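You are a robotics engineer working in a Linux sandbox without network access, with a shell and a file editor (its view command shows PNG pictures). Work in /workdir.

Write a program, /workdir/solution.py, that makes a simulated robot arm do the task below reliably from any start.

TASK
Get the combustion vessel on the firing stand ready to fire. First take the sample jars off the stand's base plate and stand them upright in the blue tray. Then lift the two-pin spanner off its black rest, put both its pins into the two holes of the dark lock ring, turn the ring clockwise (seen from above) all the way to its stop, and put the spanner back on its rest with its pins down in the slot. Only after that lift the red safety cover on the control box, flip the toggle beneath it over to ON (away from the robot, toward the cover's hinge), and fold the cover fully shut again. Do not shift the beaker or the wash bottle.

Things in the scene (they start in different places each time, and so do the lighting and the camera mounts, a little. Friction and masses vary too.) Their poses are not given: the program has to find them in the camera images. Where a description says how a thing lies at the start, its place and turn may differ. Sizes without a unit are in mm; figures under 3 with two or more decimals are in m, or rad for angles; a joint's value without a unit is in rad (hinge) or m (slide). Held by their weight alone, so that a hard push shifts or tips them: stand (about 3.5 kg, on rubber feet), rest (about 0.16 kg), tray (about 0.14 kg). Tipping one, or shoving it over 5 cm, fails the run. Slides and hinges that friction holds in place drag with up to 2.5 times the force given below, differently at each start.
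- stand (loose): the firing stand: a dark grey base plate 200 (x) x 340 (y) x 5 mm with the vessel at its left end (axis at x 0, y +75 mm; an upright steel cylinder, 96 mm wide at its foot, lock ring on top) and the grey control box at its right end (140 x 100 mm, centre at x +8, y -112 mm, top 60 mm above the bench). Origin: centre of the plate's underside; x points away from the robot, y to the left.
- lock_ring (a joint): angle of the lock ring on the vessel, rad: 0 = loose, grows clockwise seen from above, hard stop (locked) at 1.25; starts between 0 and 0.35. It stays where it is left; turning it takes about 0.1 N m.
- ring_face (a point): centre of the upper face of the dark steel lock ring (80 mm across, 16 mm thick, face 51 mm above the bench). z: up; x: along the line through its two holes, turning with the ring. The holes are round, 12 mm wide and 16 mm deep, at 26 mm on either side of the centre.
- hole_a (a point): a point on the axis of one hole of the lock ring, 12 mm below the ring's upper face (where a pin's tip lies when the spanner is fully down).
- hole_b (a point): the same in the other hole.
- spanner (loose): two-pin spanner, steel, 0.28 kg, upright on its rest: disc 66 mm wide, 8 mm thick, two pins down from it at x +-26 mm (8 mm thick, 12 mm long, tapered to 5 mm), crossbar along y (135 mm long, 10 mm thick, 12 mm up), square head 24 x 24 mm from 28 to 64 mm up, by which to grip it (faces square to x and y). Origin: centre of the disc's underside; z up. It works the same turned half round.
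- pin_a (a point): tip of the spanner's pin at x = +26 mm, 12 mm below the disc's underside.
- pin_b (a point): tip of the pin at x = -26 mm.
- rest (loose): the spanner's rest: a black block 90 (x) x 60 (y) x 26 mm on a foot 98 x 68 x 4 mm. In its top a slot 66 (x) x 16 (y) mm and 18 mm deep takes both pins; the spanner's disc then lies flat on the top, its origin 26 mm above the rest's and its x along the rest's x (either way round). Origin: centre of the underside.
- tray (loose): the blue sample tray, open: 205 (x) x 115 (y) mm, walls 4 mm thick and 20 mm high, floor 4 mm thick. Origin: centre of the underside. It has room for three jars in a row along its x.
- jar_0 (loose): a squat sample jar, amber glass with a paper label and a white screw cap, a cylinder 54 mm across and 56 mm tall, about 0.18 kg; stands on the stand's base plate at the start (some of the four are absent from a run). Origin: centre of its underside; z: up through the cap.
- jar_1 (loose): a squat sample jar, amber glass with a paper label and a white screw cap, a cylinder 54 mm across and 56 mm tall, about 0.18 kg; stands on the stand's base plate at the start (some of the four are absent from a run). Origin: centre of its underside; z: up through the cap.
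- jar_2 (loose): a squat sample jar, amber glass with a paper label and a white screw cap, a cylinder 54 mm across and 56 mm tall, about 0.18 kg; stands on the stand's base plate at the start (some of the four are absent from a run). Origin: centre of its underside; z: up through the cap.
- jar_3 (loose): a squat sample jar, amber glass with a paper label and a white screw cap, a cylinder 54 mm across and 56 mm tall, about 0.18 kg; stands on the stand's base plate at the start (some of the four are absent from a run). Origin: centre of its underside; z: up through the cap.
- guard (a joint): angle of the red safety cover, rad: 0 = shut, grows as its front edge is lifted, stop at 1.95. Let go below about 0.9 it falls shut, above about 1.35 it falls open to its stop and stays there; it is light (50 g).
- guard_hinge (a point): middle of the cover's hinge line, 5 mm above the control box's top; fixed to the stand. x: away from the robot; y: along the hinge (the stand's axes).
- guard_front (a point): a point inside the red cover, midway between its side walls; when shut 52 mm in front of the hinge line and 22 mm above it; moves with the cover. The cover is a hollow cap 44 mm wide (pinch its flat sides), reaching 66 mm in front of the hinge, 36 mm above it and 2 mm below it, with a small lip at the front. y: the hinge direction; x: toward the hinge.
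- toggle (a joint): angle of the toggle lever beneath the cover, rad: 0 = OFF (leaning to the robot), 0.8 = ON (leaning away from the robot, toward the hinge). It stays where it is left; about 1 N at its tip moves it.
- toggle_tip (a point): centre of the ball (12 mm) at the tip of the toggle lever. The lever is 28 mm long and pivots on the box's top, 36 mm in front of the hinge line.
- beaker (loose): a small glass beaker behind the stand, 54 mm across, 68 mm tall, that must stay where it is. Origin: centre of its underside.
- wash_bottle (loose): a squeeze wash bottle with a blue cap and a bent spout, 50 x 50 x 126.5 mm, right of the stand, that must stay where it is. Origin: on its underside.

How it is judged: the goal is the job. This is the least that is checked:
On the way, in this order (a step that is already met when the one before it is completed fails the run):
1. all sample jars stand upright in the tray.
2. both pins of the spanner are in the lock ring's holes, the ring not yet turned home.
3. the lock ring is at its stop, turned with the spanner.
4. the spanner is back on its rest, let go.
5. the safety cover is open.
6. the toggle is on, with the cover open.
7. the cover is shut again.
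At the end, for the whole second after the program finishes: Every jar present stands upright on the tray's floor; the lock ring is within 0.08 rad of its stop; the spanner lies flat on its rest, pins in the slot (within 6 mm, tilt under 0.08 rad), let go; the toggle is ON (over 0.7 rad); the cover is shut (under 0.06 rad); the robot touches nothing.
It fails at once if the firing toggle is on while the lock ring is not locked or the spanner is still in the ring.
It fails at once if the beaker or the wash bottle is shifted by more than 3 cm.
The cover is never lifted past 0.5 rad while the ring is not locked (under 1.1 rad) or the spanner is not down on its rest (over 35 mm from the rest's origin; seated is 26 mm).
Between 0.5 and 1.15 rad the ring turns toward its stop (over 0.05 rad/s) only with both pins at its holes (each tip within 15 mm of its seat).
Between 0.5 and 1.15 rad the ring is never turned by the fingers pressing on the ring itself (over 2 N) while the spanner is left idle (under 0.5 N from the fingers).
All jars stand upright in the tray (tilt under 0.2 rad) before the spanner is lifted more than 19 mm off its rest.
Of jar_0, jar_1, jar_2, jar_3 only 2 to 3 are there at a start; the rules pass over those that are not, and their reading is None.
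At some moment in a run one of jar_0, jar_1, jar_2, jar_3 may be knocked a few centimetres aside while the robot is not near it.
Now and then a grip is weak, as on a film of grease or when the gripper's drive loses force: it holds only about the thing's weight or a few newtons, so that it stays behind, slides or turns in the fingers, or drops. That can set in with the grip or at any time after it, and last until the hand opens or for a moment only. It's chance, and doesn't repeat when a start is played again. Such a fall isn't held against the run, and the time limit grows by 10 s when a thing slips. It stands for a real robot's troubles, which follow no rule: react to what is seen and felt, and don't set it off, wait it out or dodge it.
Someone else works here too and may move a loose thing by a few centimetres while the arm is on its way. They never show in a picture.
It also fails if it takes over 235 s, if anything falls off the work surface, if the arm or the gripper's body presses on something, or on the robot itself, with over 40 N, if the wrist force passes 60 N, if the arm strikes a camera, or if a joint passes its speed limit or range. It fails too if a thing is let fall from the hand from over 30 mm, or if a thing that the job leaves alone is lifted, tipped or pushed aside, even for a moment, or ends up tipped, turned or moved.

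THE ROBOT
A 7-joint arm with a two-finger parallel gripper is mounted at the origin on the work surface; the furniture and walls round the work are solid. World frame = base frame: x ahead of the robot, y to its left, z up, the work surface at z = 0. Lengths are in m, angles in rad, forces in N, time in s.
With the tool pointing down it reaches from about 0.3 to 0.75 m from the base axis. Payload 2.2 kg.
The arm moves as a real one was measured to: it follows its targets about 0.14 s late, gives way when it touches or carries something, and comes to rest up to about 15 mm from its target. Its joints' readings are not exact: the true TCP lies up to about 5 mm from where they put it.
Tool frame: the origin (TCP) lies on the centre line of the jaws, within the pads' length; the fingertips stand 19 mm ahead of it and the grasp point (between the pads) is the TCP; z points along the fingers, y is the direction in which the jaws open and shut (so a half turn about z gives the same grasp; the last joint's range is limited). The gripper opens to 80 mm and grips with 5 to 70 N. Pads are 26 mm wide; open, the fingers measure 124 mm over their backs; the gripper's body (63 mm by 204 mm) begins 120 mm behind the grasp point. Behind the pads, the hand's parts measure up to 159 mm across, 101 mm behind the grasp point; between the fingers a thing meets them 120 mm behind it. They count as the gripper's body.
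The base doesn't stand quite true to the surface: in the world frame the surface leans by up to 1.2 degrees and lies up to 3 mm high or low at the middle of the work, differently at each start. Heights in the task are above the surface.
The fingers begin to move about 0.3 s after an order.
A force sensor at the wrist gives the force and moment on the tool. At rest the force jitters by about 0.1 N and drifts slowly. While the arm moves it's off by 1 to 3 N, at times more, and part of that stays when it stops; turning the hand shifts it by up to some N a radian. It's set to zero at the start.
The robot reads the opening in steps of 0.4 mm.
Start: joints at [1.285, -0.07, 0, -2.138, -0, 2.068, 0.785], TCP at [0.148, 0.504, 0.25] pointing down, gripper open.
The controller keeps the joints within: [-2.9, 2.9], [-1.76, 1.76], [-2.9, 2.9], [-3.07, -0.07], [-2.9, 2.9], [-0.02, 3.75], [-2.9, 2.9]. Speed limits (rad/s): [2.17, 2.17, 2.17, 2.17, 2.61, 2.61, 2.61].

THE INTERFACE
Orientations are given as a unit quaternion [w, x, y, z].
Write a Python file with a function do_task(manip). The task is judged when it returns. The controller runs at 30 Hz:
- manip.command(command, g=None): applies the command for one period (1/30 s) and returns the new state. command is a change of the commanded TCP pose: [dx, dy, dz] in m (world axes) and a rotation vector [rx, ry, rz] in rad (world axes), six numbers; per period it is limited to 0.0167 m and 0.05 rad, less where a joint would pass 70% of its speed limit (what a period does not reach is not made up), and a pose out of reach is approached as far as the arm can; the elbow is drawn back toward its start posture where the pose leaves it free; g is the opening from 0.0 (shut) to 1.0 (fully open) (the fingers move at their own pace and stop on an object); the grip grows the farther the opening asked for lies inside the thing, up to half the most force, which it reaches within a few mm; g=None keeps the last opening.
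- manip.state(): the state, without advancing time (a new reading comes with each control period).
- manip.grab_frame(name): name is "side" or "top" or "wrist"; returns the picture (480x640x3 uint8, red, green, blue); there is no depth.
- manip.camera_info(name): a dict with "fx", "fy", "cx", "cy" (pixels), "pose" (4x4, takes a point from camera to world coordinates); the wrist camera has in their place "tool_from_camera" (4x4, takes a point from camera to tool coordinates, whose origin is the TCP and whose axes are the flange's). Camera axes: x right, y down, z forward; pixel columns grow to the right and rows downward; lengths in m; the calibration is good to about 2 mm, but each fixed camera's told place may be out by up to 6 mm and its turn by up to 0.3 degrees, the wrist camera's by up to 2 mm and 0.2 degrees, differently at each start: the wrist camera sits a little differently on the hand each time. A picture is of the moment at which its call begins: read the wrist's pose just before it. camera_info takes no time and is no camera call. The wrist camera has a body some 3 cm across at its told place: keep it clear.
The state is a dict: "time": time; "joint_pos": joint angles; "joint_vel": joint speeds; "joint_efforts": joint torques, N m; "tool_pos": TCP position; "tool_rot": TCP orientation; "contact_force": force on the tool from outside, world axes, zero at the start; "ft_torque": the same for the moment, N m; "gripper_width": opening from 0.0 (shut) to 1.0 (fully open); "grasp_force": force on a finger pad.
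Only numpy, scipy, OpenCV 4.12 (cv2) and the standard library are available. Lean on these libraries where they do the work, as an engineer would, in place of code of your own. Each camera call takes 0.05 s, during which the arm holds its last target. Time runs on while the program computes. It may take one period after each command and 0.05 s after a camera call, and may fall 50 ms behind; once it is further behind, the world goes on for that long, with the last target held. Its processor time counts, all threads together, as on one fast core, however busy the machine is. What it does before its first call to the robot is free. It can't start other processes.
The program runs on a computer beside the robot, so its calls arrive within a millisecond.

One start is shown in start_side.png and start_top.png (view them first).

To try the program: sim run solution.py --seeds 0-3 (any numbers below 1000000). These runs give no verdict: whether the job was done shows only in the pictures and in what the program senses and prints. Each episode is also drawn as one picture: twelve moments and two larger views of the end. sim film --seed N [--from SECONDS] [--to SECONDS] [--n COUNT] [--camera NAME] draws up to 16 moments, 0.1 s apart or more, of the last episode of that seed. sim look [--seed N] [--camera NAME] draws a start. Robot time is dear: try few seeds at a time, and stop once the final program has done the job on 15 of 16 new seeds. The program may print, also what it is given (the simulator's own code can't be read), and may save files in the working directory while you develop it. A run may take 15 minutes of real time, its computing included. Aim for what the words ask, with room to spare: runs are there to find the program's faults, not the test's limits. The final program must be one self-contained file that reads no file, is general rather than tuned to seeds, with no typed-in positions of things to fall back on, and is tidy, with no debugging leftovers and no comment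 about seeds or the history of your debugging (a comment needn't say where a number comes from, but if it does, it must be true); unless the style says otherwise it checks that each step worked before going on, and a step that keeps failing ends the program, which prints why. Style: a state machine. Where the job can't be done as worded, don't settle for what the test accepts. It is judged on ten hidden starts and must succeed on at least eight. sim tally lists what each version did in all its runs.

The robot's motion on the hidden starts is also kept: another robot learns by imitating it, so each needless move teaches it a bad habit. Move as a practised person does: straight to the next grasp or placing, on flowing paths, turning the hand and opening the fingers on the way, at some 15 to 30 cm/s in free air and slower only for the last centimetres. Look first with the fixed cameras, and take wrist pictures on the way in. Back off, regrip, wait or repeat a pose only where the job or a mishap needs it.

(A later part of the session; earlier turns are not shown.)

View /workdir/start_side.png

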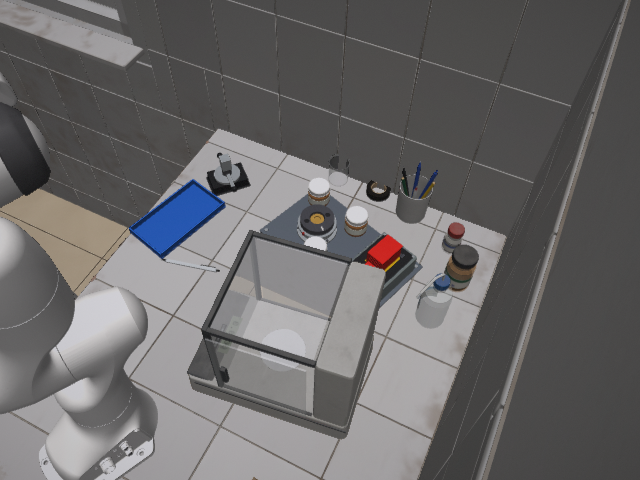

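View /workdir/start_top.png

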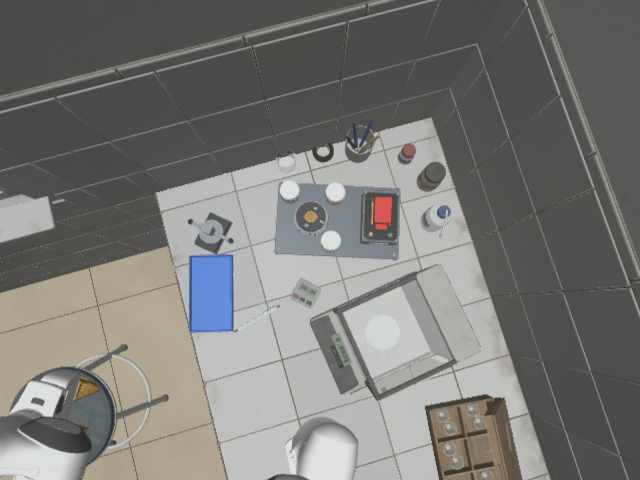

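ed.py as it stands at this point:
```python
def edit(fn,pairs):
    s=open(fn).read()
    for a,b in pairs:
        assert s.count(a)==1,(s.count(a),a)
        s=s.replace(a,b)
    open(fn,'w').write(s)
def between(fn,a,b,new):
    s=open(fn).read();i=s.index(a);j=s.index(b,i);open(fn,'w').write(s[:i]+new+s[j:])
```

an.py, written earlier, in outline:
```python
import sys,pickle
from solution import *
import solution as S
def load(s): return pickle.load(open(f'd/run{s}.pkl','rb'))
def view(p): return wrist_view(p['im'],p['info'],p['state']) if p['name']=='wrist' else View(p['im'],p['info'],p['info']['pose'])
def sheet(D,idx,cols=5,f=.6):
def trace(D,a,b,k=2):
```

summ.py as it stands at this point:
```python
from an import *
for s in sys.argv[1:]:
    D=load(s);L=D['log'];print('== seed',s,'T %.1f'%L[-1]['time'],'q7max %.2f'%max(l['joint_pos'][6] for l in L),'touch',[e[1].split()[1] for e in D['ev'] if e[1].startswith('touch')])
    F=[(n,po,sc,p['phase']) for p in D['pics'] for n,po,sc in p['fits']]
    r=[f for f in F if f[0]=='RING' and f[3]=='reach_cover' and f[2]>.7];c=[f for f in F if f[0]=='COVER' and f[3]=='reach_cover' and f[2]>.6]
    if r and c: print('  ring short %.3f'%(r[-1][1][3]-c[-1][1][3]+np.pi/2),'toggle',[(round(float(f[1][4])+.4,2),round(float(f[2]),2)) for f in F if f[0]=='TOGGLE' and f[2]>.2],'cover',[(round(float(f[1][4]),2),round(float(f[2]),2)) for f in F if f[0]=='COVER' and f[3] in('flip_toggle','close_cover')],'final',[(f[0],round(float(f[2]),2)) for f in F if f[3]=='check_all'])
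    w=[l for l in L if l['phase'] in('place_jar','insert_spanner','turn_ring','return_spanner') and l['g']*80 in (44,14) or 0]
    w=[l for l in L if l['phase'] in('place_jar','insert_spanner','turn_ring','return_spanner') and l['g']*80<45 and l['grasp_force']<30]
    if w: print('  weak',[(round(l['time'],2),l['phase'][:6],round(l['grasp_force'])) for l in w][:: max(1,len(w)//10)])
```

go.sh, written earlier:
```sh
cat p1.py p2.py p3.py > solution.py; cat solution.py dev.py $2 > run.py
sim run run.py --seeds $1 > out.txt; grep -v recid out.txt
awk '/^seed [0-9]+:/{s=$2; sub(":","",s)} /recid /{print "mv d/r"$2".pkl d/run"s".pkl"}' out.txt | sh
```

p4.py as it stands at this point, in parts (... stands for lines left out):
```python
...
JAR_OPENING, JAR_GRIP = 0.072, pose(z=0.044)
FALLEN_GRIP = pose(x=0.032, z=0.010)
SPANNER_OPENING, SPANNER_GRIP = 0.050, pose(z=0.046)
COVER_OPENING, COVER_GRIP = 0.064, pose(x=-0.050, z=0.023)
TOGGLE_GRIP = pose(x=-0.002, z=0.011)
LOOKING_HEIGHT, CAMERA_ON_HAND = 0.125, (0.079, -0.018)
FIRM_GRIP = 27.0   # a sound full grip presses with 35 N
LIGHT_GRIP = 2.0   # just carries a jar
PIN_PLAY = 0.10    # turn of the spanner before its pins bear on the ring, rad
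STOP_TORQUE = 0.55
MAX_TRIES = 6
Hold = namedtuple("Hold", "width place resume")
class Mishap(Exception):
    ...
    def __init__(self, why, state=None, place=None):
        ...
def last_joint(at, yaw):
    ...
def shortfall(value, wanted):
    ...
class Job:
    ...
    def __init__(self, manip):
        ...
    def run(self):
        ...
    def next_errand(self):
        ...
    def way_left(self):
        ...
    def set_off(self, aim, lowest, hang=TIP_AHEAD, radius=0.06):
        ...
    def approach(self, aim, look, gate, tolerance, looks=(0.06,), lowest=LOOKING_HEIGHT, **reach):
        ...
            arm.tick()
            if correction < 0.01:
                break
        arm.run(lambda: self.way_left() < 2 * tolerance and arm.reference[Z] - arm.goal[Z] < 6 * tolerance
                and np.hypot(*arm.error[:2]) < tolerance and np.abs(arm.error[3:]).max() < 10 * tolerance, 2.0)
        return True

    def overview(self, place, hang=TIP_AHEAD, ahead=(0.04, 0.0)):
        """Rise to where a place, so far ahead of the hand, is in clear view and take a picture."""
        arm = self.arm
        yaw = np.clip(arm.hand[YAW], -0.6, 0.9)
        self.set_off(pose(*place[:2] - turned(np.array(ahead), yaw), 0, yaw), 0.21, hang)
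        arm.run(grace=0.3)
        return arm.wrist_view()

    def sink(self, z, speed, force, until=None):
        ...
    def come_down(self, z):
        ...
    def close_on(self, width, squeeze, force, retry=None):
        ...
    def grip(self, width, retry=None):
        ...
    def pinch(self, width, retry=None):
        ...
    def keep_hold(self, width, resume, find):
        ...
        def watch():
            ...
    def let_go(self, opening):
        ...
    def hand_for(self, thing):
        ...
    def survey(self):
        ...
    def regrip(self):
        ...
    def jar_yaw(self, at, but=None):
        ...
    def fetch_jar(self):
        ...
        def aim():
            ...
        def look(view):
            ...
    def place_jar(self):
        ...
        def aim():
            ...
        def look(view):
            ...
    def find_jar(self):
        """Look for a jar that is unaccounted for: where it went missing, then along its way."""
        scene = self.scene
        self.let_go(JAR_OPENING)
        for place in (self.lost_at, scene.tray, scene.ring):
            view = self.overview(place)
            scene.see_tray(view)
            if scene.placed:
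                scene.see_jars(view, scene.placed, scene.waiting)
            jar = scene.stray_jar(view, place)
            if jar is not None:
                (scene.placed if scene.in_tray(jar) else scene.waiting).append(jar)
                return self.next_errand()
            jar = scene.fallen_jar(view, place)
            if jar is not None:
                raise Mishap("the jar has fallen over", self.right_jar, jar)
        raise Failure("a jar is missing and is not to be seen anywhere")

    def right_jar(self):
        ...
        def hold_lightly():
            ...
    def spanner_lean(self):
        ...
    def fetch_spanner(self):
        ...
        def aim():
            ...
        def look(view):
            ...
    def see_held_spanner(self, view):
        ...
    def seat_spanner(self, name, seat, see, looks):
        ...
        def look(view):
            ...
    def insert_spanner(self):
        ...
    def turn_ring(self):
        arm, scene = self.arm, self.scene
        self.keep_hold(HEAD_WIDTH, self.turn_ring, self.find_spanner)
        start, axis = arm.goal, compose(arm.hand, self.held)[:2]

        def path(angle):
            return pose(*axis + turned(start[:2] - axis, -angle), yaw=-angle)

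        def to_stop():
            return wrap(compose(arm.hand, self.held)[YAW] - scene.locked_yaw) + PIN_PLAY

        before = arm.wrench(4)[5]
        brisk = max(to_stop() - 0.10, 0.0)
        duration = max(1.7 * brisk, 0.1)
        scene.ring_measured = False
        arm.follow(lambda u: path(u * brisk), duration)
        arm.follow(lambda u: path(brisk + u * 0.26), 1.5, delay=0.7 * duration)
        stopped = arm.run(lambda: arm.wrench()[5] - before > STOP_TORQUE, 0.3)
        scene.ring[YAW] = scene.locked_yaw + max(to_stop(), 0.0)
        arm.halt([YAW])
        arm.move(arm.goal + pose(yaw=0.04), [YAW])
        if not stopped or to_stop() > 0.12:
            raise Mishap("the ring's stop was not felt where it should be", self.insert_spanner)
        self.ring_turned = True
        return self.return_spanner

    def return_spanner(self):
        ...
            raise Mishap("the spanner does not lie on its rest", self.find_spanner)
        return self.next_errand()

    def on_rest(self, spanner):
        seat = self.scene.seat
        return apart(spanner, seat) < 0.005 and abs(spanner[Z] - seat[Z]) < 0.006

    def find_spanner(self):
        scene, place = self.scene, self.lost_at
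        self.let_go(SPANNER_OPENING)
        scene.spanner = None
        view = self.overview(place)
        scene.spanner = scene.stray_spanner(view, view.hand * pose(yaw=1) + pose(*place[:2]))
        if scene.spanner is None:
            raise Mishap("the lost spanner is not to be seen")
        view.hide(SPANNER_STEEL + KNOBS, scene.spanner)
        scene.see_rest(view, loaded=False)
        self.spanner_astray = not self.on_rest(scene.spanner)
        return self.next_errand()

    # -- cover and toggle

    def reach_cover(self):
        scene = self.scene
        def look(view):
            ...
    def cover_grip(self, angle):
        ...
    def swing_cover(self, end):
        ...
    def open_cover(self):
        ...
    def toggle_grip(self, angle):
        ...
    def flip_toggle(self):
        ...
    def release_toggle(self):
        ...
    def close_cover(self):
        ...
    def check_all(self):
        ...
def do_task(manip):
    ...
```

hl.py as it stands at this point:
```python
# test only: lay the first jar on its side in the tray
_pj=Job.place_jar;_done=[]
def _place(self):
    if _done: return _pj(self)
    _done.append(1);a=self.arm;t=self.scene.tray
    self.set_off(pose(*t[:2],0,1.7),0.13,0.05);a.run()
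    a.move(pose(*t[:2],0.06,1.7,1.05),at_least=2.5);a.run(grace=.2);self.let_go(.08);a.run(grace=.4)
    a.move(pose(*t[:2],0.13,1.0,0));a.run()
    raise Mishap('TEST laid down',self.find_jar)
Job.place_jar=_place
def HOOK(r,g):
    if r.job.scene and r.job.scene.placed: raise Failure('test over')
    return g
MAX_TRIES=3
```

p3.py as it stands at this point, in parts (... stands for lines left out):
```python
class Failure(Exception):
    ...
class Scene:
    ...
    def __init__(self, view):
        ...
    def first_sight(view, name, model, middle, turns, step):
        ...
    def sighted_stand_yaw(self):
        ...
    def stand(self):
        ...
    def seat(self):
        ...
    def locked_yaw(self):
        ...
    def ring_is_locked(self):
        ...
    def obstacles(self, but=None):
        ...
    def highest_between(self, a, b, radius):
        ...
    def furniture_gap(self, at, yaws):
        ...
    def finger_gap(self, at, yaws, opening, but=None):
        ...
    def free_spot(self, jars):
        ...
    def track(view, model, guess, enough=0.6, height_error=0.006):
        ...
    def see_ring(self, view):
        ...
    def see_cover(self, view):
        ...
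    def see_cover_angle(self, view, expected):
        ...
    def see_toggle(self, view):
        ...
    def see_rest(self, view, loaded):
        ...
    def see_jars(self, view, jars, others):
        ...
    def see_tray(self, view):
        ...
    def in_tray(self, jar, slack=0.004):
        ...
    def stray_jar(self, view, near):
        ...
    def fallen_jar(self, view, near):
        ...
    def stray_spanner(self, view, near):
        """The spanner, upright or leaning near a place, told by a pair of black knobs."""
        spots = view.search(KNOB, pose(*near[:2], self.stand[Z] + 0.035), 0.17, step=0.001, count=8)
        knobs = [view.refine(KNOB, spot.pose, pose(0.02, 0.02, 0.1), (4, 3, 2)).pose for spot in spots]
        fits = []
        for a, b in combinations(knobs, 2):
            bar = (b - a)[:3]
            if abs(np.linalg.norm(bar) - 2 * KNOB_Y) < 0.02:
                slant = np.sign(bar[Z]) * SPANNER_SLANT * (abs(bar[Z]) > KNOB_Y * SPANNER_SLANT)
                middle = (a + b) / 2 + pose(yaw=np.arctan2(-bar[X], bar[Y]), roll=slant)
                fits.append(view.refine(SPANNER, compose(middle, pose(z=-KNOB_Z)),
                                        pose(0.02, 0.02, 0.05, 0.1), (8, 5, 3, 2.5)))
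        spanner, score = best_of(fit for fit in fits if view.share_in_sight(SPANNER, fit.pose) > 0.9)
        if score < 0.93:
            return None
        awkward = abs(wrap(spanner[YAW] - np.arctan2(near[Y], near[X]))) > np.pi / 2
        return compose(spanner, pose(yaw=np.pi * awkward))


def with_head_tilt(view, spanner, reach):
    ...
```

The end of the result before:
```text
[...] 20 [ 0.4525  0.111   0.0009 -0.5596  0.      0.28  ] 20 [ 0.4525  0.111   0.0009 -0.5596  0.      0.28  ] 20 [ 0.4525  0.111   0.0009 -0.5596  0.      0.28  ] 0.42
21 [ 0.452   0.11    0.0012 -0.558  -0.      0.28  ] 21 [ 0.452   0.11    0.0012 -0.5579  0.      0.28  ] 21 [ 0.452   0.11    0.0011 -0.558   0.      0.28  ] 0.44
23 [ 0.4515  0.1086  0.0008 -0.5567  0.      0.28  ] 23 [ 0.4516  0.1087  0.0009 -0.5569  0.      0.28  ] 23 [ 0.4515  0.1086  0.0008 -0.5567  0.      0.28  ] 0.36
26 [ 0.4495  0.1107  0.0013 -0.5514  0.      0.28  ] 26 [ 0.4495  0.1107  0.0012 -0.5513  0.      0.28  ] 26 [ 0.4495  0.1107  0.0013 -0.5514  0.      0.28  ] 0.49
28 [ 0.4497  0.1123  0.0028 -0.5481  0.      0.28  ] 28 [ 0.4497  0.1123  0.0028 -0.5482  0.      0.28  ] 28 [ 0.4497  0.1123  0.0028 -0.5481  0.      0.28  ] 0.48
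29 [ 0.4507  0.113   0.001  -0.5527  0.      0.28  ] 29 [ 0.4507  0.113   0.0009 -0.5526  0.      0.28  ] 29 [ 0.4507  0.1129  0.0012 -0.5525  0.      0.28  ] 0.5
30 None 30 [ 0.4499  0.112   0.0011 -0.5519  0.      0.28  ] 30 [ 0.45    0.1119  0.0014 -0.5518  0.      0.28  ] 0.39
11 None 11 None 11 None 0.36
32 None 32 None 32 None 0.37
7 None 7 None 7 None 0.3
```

```bash
cd /workdir && cat > e12.py <<'EOF'
from ed import *
edit('p4.py',[('''        stopped = arm.run(lambda: arm.wrench()[5] - before > STOP_TORQUE, 0.3)
        scene.ring[YAW] = scene.locked_yaw + max(to_stop(), 0.0)
''','''        try:
            stopped = arm.run(lambda: arm.wrench()[5] - before > STOP_TORQUE, 0.3)
        finally:
            scene.ring[YAW] = scene.locked_yaw + max(to_stop(), 0.0)
''')])
between('p4.py','    def find_spanner','        view.hide(SPANNER_STEEL + KNOBS, scene.spanner)','''    def find_spanner(self):
        """Look for the spanner: where it went missing, then at both ends of its way."""
        scene = self.scene
        self.let_go(SPANNER_OPENING)
        for place in (self.lost_at, scene.ring, scene.rest):
            view = self.overview(place)
            scene.spanner = scene.stray_spanner(view, place)
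            if scene.spanner is not None:
                break
        else:
            raise Failure("the spanner is not to be seen with its head up anywhere")
''')
EOF
python3 e12.py; echo "MAX_TRIES=3" >> hs.py; sh go.sh 12 hs.py; python3 an.py 12 | grep -v -e CAP -e TRAY -e KNOB | tail -70;  python3 -c "
from an import *
D=load(12);sheet(D,[i for i,p in enumerate(D['pics']) if 'jar' not in p['phase']][1:26])"
```

View /workdir/pics/a.png

```text
seed 12: ran (26.69 s, 0.53 s of it while the program computed)
  peaks (forces smoothed over 0.04 s; joint_speed as a share of its limit): {'wrist_N': 7.96, 'joint_speed': 0.39}; upsets: ['jar_0 knocked at 19.7 s']
  printed:
    19.2 FORCED DROP insert_spanner 0.22
    19.9 s, insert_spanner: the thing slipped out of the fingers
    Stopped: the spanner is not to be seen with its head up anywhere
    end 25.2
seed 12 drawn, picture: /workdir/pics/film_39_12.png
1 run
0.00 survey
0.28 fetch_jar
5.22 place_jar
7.85 touch 15.0 mm above target; off [ 0.   0.   0.  -3.6 -1.7 -3. ]
8.30 fetch_jar
11.63 place_jar
14.87 touch 15.1 mm above target; off [ 0.   0.   0.   1.2 -3.5 -2. ]
15.32 fetch_spanner
17.98 insert_spanner
19.92 find_spanner
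0 0.0 LOADED_REST [ 392.8  278.9    0.  -417.3    0.     0. ] 0.80
0 0.0 BRASS_BOSS [577.6  39.   51.    0.    0.    0. ] 1.00
0 0.0 COVER [ 586.6 -154.5   65.  -216.4    0.     0. ] 1.00
1 3.4 RING [ 574.3   33.5   51.  -667.6    0.     0. ] 0.97
2 4.0 RING [ 573.8   34.    51.  -681.1    0.     0. ] 0.77
6 10.0 RING [ 574.    34.3   49.6 -665.4    0.     0. ] 0.98
7 10.4 RING [ 573.8   35.4   49.7 -663.4    0.     0. ] 0.98
11 16.3 LOADED_REST [ 386.   280.1  -10.1 -394.2    0.     0. ] 0.25
11 16.3 LOADED_REST [ 383.5  271.5   -8.1 -386.9    0.     0. ] 0.94
12 16.7 LOADED_REST [ 385.   271.2   -8.2 -384.4    0.     0. ] 0.92
13 19.6 SPANNER [ 498.4  130.5   82.1 -542.1   -0.5   -1.3] 0.47
13 19.6 RING [ 574.3   34.    49.7 -660.6    0.     0. ] 0.97
14 19.8 SPANNER [ 528.1   86.1   83.9 -603.8   -1.7    2.5] 0.00
14 19.8 RING [ 573.9   34.5   49.1 -667.1    0.     0. ] 0.98
15 21.7 SPANNER [ 485.9  116.6    3.8 2686.7    0.  -280. ] 1.00
15 21.7 SPANNER [  464.3   153.5    35.4 -2648.      0.   -280. ] 0.00
15 21.7 SPANNER [  506.7    37.7    27.1 -2024.6     0.    280. ] 0.00
15 21.7 SPANNER [  518.3    62.6    32.3 -2581.3     0.    280. ] 0.47
15 21.7 SPANNER [ 436.7   77.5   11.9 2090.2    0.     0. ] 0.48
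16 22.9 SPANNER [ 523.1  -33.8   42.1 -494.5    0.   280. ] 0.27
16 22.9 SPANNER [ 544.8  -39.6   42.  -786.9    0.   280. ] 0.00
16 22.9 SPANNER [569.2 -43.6  33.2 350.8   0.  280. ] 0.00
16 22.9 SPANNER [591.1 -50.   37.3 -22.    0.  280. ] 0.30
16 22.9 SPANNER [553.  -30.5  70.5  39.1   0.  280. ] 0.29
16 22.9 SPANNER [ 568.6  -45.5   34.1 -409.     0.   280. ] 0.32
17 25.1 SPANNER [  513.5   413.    -33.6 -2384.6     0.    280. ] 0.21
17 25.1 SPANNER [  495.4   431.    -36.3 -1695.      0.    280. ] 0.00
```

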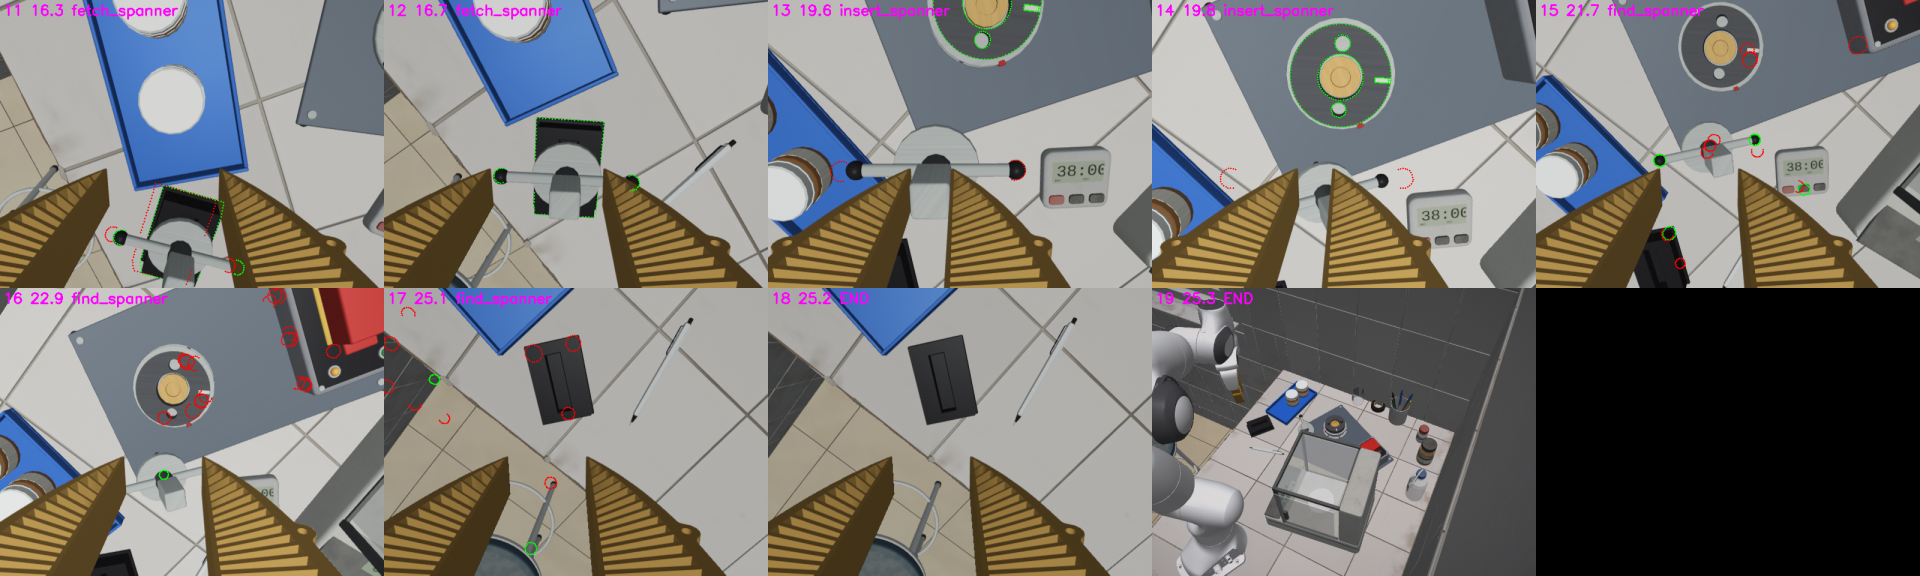

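```bash
cd /workdir && cat > e13.py <<'EOF'
from ed import *
edit('p3.py',[('SPANNER, fit.pose) > 0.9)','SPANNER, fit.pose) > 0.7)')])
edit('p4.py',[('ahead=(0.04, 0.0)','ahead=(0.055, 0.0)'),('0, yaw), 0.21, hang)','0, yaw), 0.23, hang)'),
('(self.lost_at, scene.ring, scene.rest)','(self.lost_at, (scene.ring + scene.rest) / 2, scene.ring, scene.rest)'),
('then at both ends of its way','then along its way'),
('(self.lost_at, scene.tray, scene.ring)','(self.lost_at, scene.tray, (scene.tray + scene.ring) / 2, scene.ring)')])
EOF
python3 e13.py;  sh go.sh 12 hs.py; python3 an.py 12 | grep -v -e CAP -e TRAY -e KNOB | tail -90;  python3 -c "
from an import *
D=load(12);sheet(D,[i for i,p in enumerate(D['pics']) if 'jar' not in p['phase']][3:28])"
```

View /workdir/pics/a.png

```text
seed 12: ran (58.55 s, 0.57 s of it while the program computed)
  peaks (forces smoothed over 0.04 s; joint_speed as a share of its limit): {'wrist_N': 11.65, 'joint_speed': 0.42}; upsets: ['jar_0 knocked at 20.7 s']
  printed:
    18.0 s, insert_spanner: the grip is weak
    20.1 FORCED DROP insert_spanner 0.11
    20.8 s, insert_spanner: the thing slipped out of the fingers
    31.2 FORCED DROP return_spanner 0.18
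    31.9 s, return_spanner: the thing slipped out of the fingers
    57.0 s: ready to fire
    end 57.1
seed 12 drawn, picture: /workdir/pics/film_40_12.png
1 run
0.00 survey
0.28 fetch_jar
5.21 place_jar
7.84 touch 15.0 mm above target; off [ 0.   0.   0.  -3.5 -1.8 -3.1]
8.29 fetch_jar
11.62 place_jar
14.62 touch 20.6 mm above target; off [ 0.   0.   0.   0.6 -1.6 -0.7]
15.07 fetch_spanner
17.74 insert_spanner
17.98 regrip
19.04 insert_spanner
20.79 find_spanner
22.79 fetch_spanner
24.96 insert_spanner
27.71 touch 12.6 mm above target; off [ 0.   0.   0.  -0.5 -1.  -0.1]
27.71 turn_ring
30.01 return_spanner
31.94 find_spanner
35.06 fetch_spanner
39.02 return_spanner
42.77 touch 14.2 mm above target; off [ 0.   0.   0.   0.3  1.7 -0.8]
43.23 reach_cover
46.31 open_cover
49.64 flip_toggle
51.96 release_toggle
52.64 close_cover
57.02 check_all
0 0.0 LOADED_REST [ 392.8  278.9    0.  -417.3    0.     0. ] 0.80
0 0.0 BRASS_BOSS [577.6  39.   51.    0.    0.    0. ] 1.00
0 0.0 COVER [ 586.6 -154.5   65.  -216.4    0.     0. ] 1.00
1 3.4 RING [ 574.3   33.5   51.  -667.7    0.     0. ] 0.97
2 4.0 RING [ 573.9   34.    51.  -679.1    0.     0. ] 0.80
6 10.0 RING [ 574.    34.3   49.5 -666.     0.     0. ] 0.98
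7 10.4 RING [ 573.8   35.4   49.7 -663.4    0.     0. ] 0.98
11 16.0 LOADED_REST [ 386.1  280.1  -10.  -394.2    0.     0. ] 0.26
11 16.0 LOADED_REST [ 383.4  271.6   -8.2 -386.9    0.     0. ] 0.94
12 16.4 LOADED_REST [ 385.1  271.2   -8.4 -385.1    0.     0. ] 0.94
13 20.6 SPANNER [ 493.1  131.3   84.  -552.7   -2.7    2.3] 0.00
13 20.6 RING [ 574.2   34.    49.7 -662.     0.     0. ] 0.96
14 22.7 SPANNER [ 448.8  158.2    1.7 2668.8    0.  -280. ] 1.00
14 22.7 SPANNER [ 429.9  227.3   47.1 1139.9    0.   280. ] 0.00
14 22.7 SPANNER [425.6 194.5  65.3 588.3   0.  280. ] 0.63
14 22.7 SPANNER [  504.3   101.8    12.2 -2345.4     0.      0. ] 0.37
14 22.7 SPANNER [  422.    165.      0.5 -3169.1     0.   -280. ] 0.67
14 22.7 REST [ 382.3  276.1  -12.9 -389.2    0.     0. ] 0.95
17 25.9 SPANNER [ 475.7  123.8   92.5 -518.6   -5.4  218.2] 1.00
17 25.9 HEAD_EDGE [ 474.4  121.6  104.2 -518.6   -1.1  218.2] 1.00
17 25.9 RING [ 574.    34.8   49.7 -662.5    0.     0. ] 1.00
18 26.1 SPANNER [ 514.2   85.3   89.3 -575.9    0.2  139. ] 1.00
18 26.1 HEAD_EDGE [ 513.3   83.9  101.2 -575.9   -1.   139. ] 1.00
18 26.1 RING [ 574.1   35.1   49.1 -664.5    0.     0. ] 0.98
19 26.4 SPANNER [ 553.2   52.3   83.6 -630.6    5.5   51.1] 1.00
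19 26.4 HEAD_EDGE [ 552.9   51.8   95.6 -630.6    5.3   51.1] 1.00
19 26.4 RING [ 573.8   35.2   49.1 -669.9    0.     0. ] 0.97
20 33.7 SPANNER [ 374.5   83.8  -41.8 2990.5    0.     0. ] 0.77
20 33.7 SPANNER [ 404.6  196.4  -51.2 -419.6    0.   280. ] 0.59
20 33.7 SPANNER [  394.9   257.6    56.  -2518.4     0.    280. ] 0.00
20 33.7 SPANNER [  402.8   273.5    66.4 -2171.3     0.    280. ] 0.00
20 33.7 SPANNER [328.6 326.6  55.4 954.2   0.  280. ] 0.35
20 33.7 SPANNER [  371.5   264.8    79.  -2951.9     0.    280. ] 0.00
21 34.9 SPANNER [ 460.9  187.9    2.1  845.4    0.  -280. ] 0.69
21 34.9 SPANNER [ 447.4  149.8   -1.8 1607.     0.  -280. ] 1.00
21 34.9 SPANNER [ 411.8  210.5    6.  2753.6    0.     0. ] 0.36
21 34.9 SPANNER [ 379.6   86.4   11.4 2908.3    0.     0. ] 0.63
21 34.9 SPANNER [363.9 205.1   5.  307.6   0.  280. ] 0.43
21 34.9 REST [ 383.7  274.1  -12.7 -392.4    0.     0. ] 0.94
24 41.8 SPANNER [ 390.4  263.6   75.7 -230.6   -1.7  -23.5] 1.00
24 41.8 HEAD_EDGE [ 390.4  263.9   87.7 -230.6   24.8  -23.5] 1.00
24 41.8 REST [ 385.5  271.3   -9.  -392.2    0.     0. ] 1.00
25 43.2 SPANNER [ 386.   271.7   19.4 -391.7    0.     0. ] 1.00
26 45.2 RING [  574.     34.9    49.1 -1794.1     0.      0. ] 0.97
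27 45.8 RING [  573.6    36.7    49.1 -1794.1     0.      0. ] 0.97
27 45.8 COVER [ 583.6 -158.6   62.9 -220.6    0.     0. ] 0.88
28 46.2 RING [  573.3    37.5    49.1 -1790.3     0.      0. ] 0.65
28 46.2 COVER [ 580.8 -156.9   65.9 -221.1    0.     0. ] 0.92
29 50.1 COVER [ 582.3 -157.3   66.3 -221.1 1926.4    0. ] 0.97
30 52.6 TOGGLE [ 545.7 -149.    60.9 -221.1 -400.     0. ] 0.00
30 52.6 TOGGLE [ 545.7 -149.    60.9 -221.1 -133.3    0. ] 0.00
30 52.6 TOGGLE [ 545.7 -149.    60.9 -221.1  133.3    0. ] 0.00
30 52.6 TOGGLE [ 545.7 -148.6   60.9 -221.1  384.2    0. ] 0.67
31 57.0 COVER [ 579.  -156.6   63.2 -221.1  109.8    0. ] 0.98
32 57.0 LOADED_REST [ 393.1  287.5  -47.6 -391.8    0.     0. ] 1.00
```

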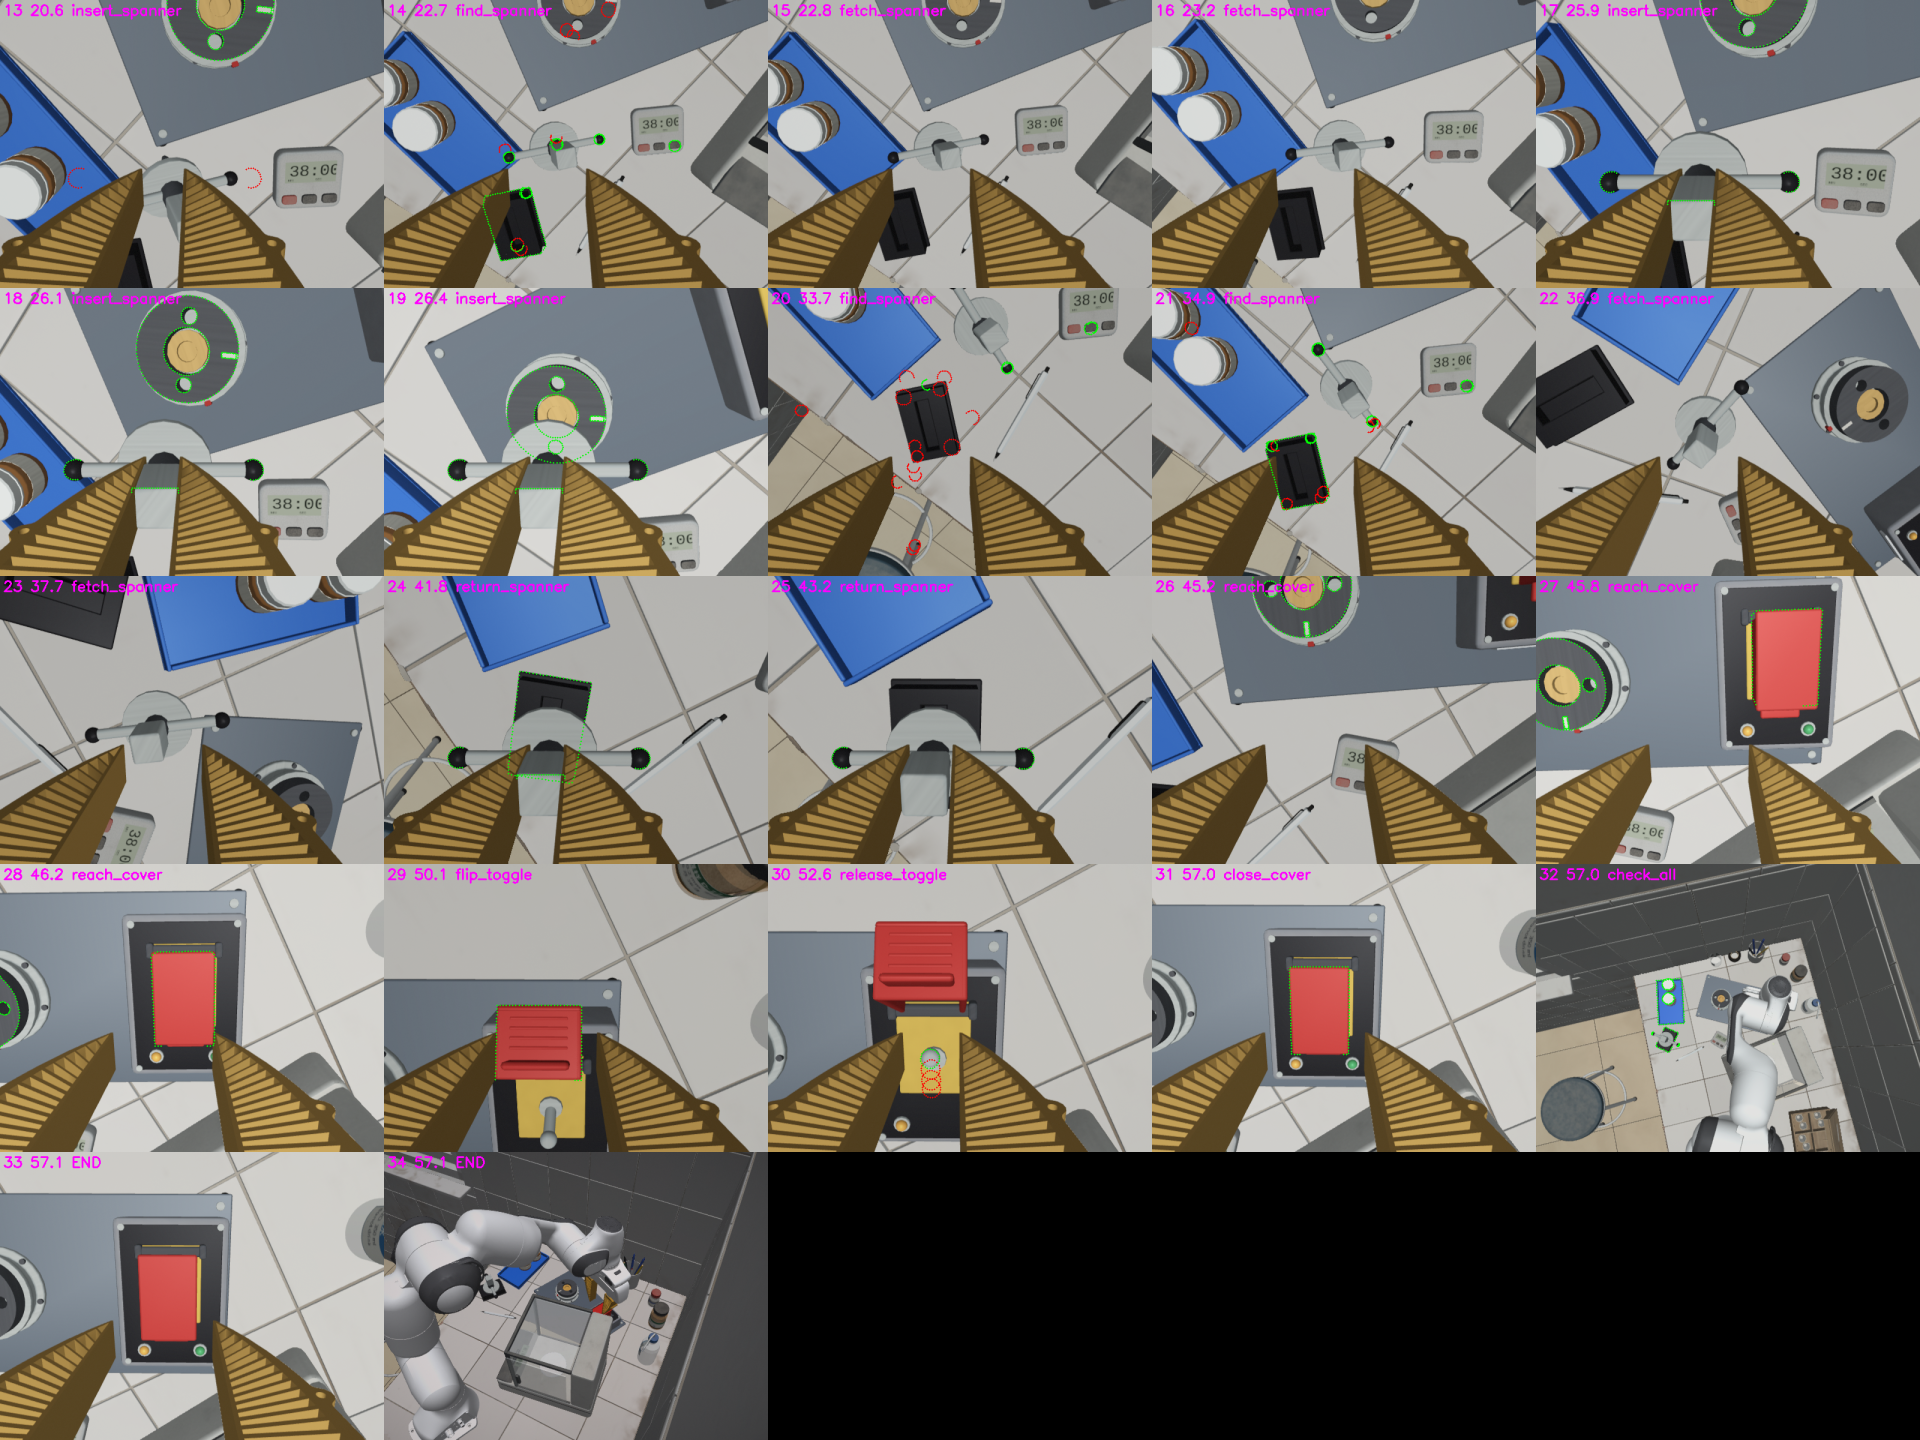

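```bash
cd /workdir && python3 -c "
from an import *
for s in (11,12,13,14):
  D=load(s);P=D['pics']
  a=[p for p in P if p['phase']=='reach_cover'][-1];b=[p for p in P if p['phase']=='close_cover'][-1]
  h=[f for f in a['fits'] if f[0]=='COVER'][-1][1]
  print(s,[ (view(p).refine(COVER,h,pose(.001,.001,.001,pitch=.2)).pose*1e3).round(1) for p in (a,b)])
  print('  ',[ (view(p).refine(COVER,h,pose(.005,.005,.0005,pitch=.2)).pose*1e3).round(1) for p in (a,b)])
"
cat > hr.py <<'EOF'
_T={}
def HOOK(r,g):
    t=r.job.arm.time;n=r.name;_T.setdefault(n,t);d=t-_T[n]
    if n=='turn_ring' and .7<d<1.3: return 0.0225/.08
    if n=='open_cover' and 1.2<d<3.2: return .06/.08
    if n=='flip_toggle' and 1.4<d<2.6: return .02/.08
    if n=='close_cover' and 1.5<d<3.4: return .06/.08
    return g
EOF
sh go.sh 12 hr.py; python3 summ.py 12;python3 an.py 12 | grep -v -e '\]$' -e '\] [01]\.'; python3 -c "
from an import *
D=load(12);sheet(D,range(len(D['pics']))[-20:])"
```

View /workdir/pics/a.png

```text
11 [array([ 627.1, -188.2,   59.2,  -53.7,   64.9,    0. ]), array([ 625.4, -187.8,   58.3,  -53.7,  119.9,    0. ])]
   [array([ 627.1, -188.2,   59.3,  -53.7,   65.3,    0. ]), array([ 625.4, -187.8,   58.4,  -53.7,  120.3,    0. ])]
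12 [array([ 580.9, -156.9,   65.3, -221.1,   43.9,    0. ]), array([ 579. , -156.6,   63.2, -221.1,  109.8,    0. ])]
   [array([ 580.9, -156.9,   65.4, -221.1,   43. ,    0. ]), array([ 579. , -156.6,   63.4, -221.1,  112. ,    0. ])]
13 [array([ 590.4, -163.2,   60.9, -156.8,   84.5,    0. ]), array([ 589.9, -163.2,   60.2, -156.8,   90.9,    0. ])]
   [array([ 590.4, -163.2,   61. , -156.8,   84.1,    0. ]), array([ 589.9, -163.2,   60.4, -156.8,   91.3,    0. ])]
14 [array([ 638.4, -102.4,   62.1,  132.4,   90.2,    0. ]), array([ 637.4, -102.5,   60.7,  132.4,  117. ,    0. ])]
   [array([ 638.4, -102.4,   62.2,  132.4,   90.1,    0. ]), array([ 637.4, -102.5,   60.9,  132.4,  117. ,    0. ])]
seed 12: ran (53.69 s, 0.34 s of it while the program computed)
  peaks (forces smoothed over 0.04 s; joint_speed as a share of its limit): {'wrist_N': 9.14, 'joint_speed': 0.41}; upsets: ['jar_0 knocked at 19.7 s']
  printed:
    22.7 s, turn_ring: the grip is weak
    36.7 s, flip_toggle: the cover did not stay open
    47.6 s, close_cover: the cover is not shut
    52.1 s: ready to fire
    end 52.2
seed 12 drawn, picture: /workdir/pics/film_41_12.png
1 run
== seed 12 T 52.1 q7max 2.77 touch ['15.0', '15.4', '11.8', '13.1']
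  ring short -0.001 toggle [(0.78, 0.67)] cover [(1.95, 0.0), (0.02, 0.68), (1.93, 0.95), (0.0, 0.0), (1.91, 0.84), (0.11, 0.99)] final [('TRAY', 0.95), ('CAP', 1.0), ('CAP', 1.0), ('LOADED_REST', 1.0)]
  weak [(22.62, 'turn_r', 25), (22.66, 'turn_r', 20)]
0.00 survey
0.28 fetch_jar
5.21 place_jar
8.29 fetch_jar
11.62 place_jar
15.31 fetch_spanner
17.98 insert_spanner
21.49 turn_ring
22.66 regrip
23.73 turn_ring
25.26 return_spanner
29.69 reach_cover
32.71 open_cover
36.31 flip_toggle
36.79 open_cover
40.09 flip_toggle
42.41 release_toggle
43.09 close_cover
47.67 close_cover
52.12 check_all
```

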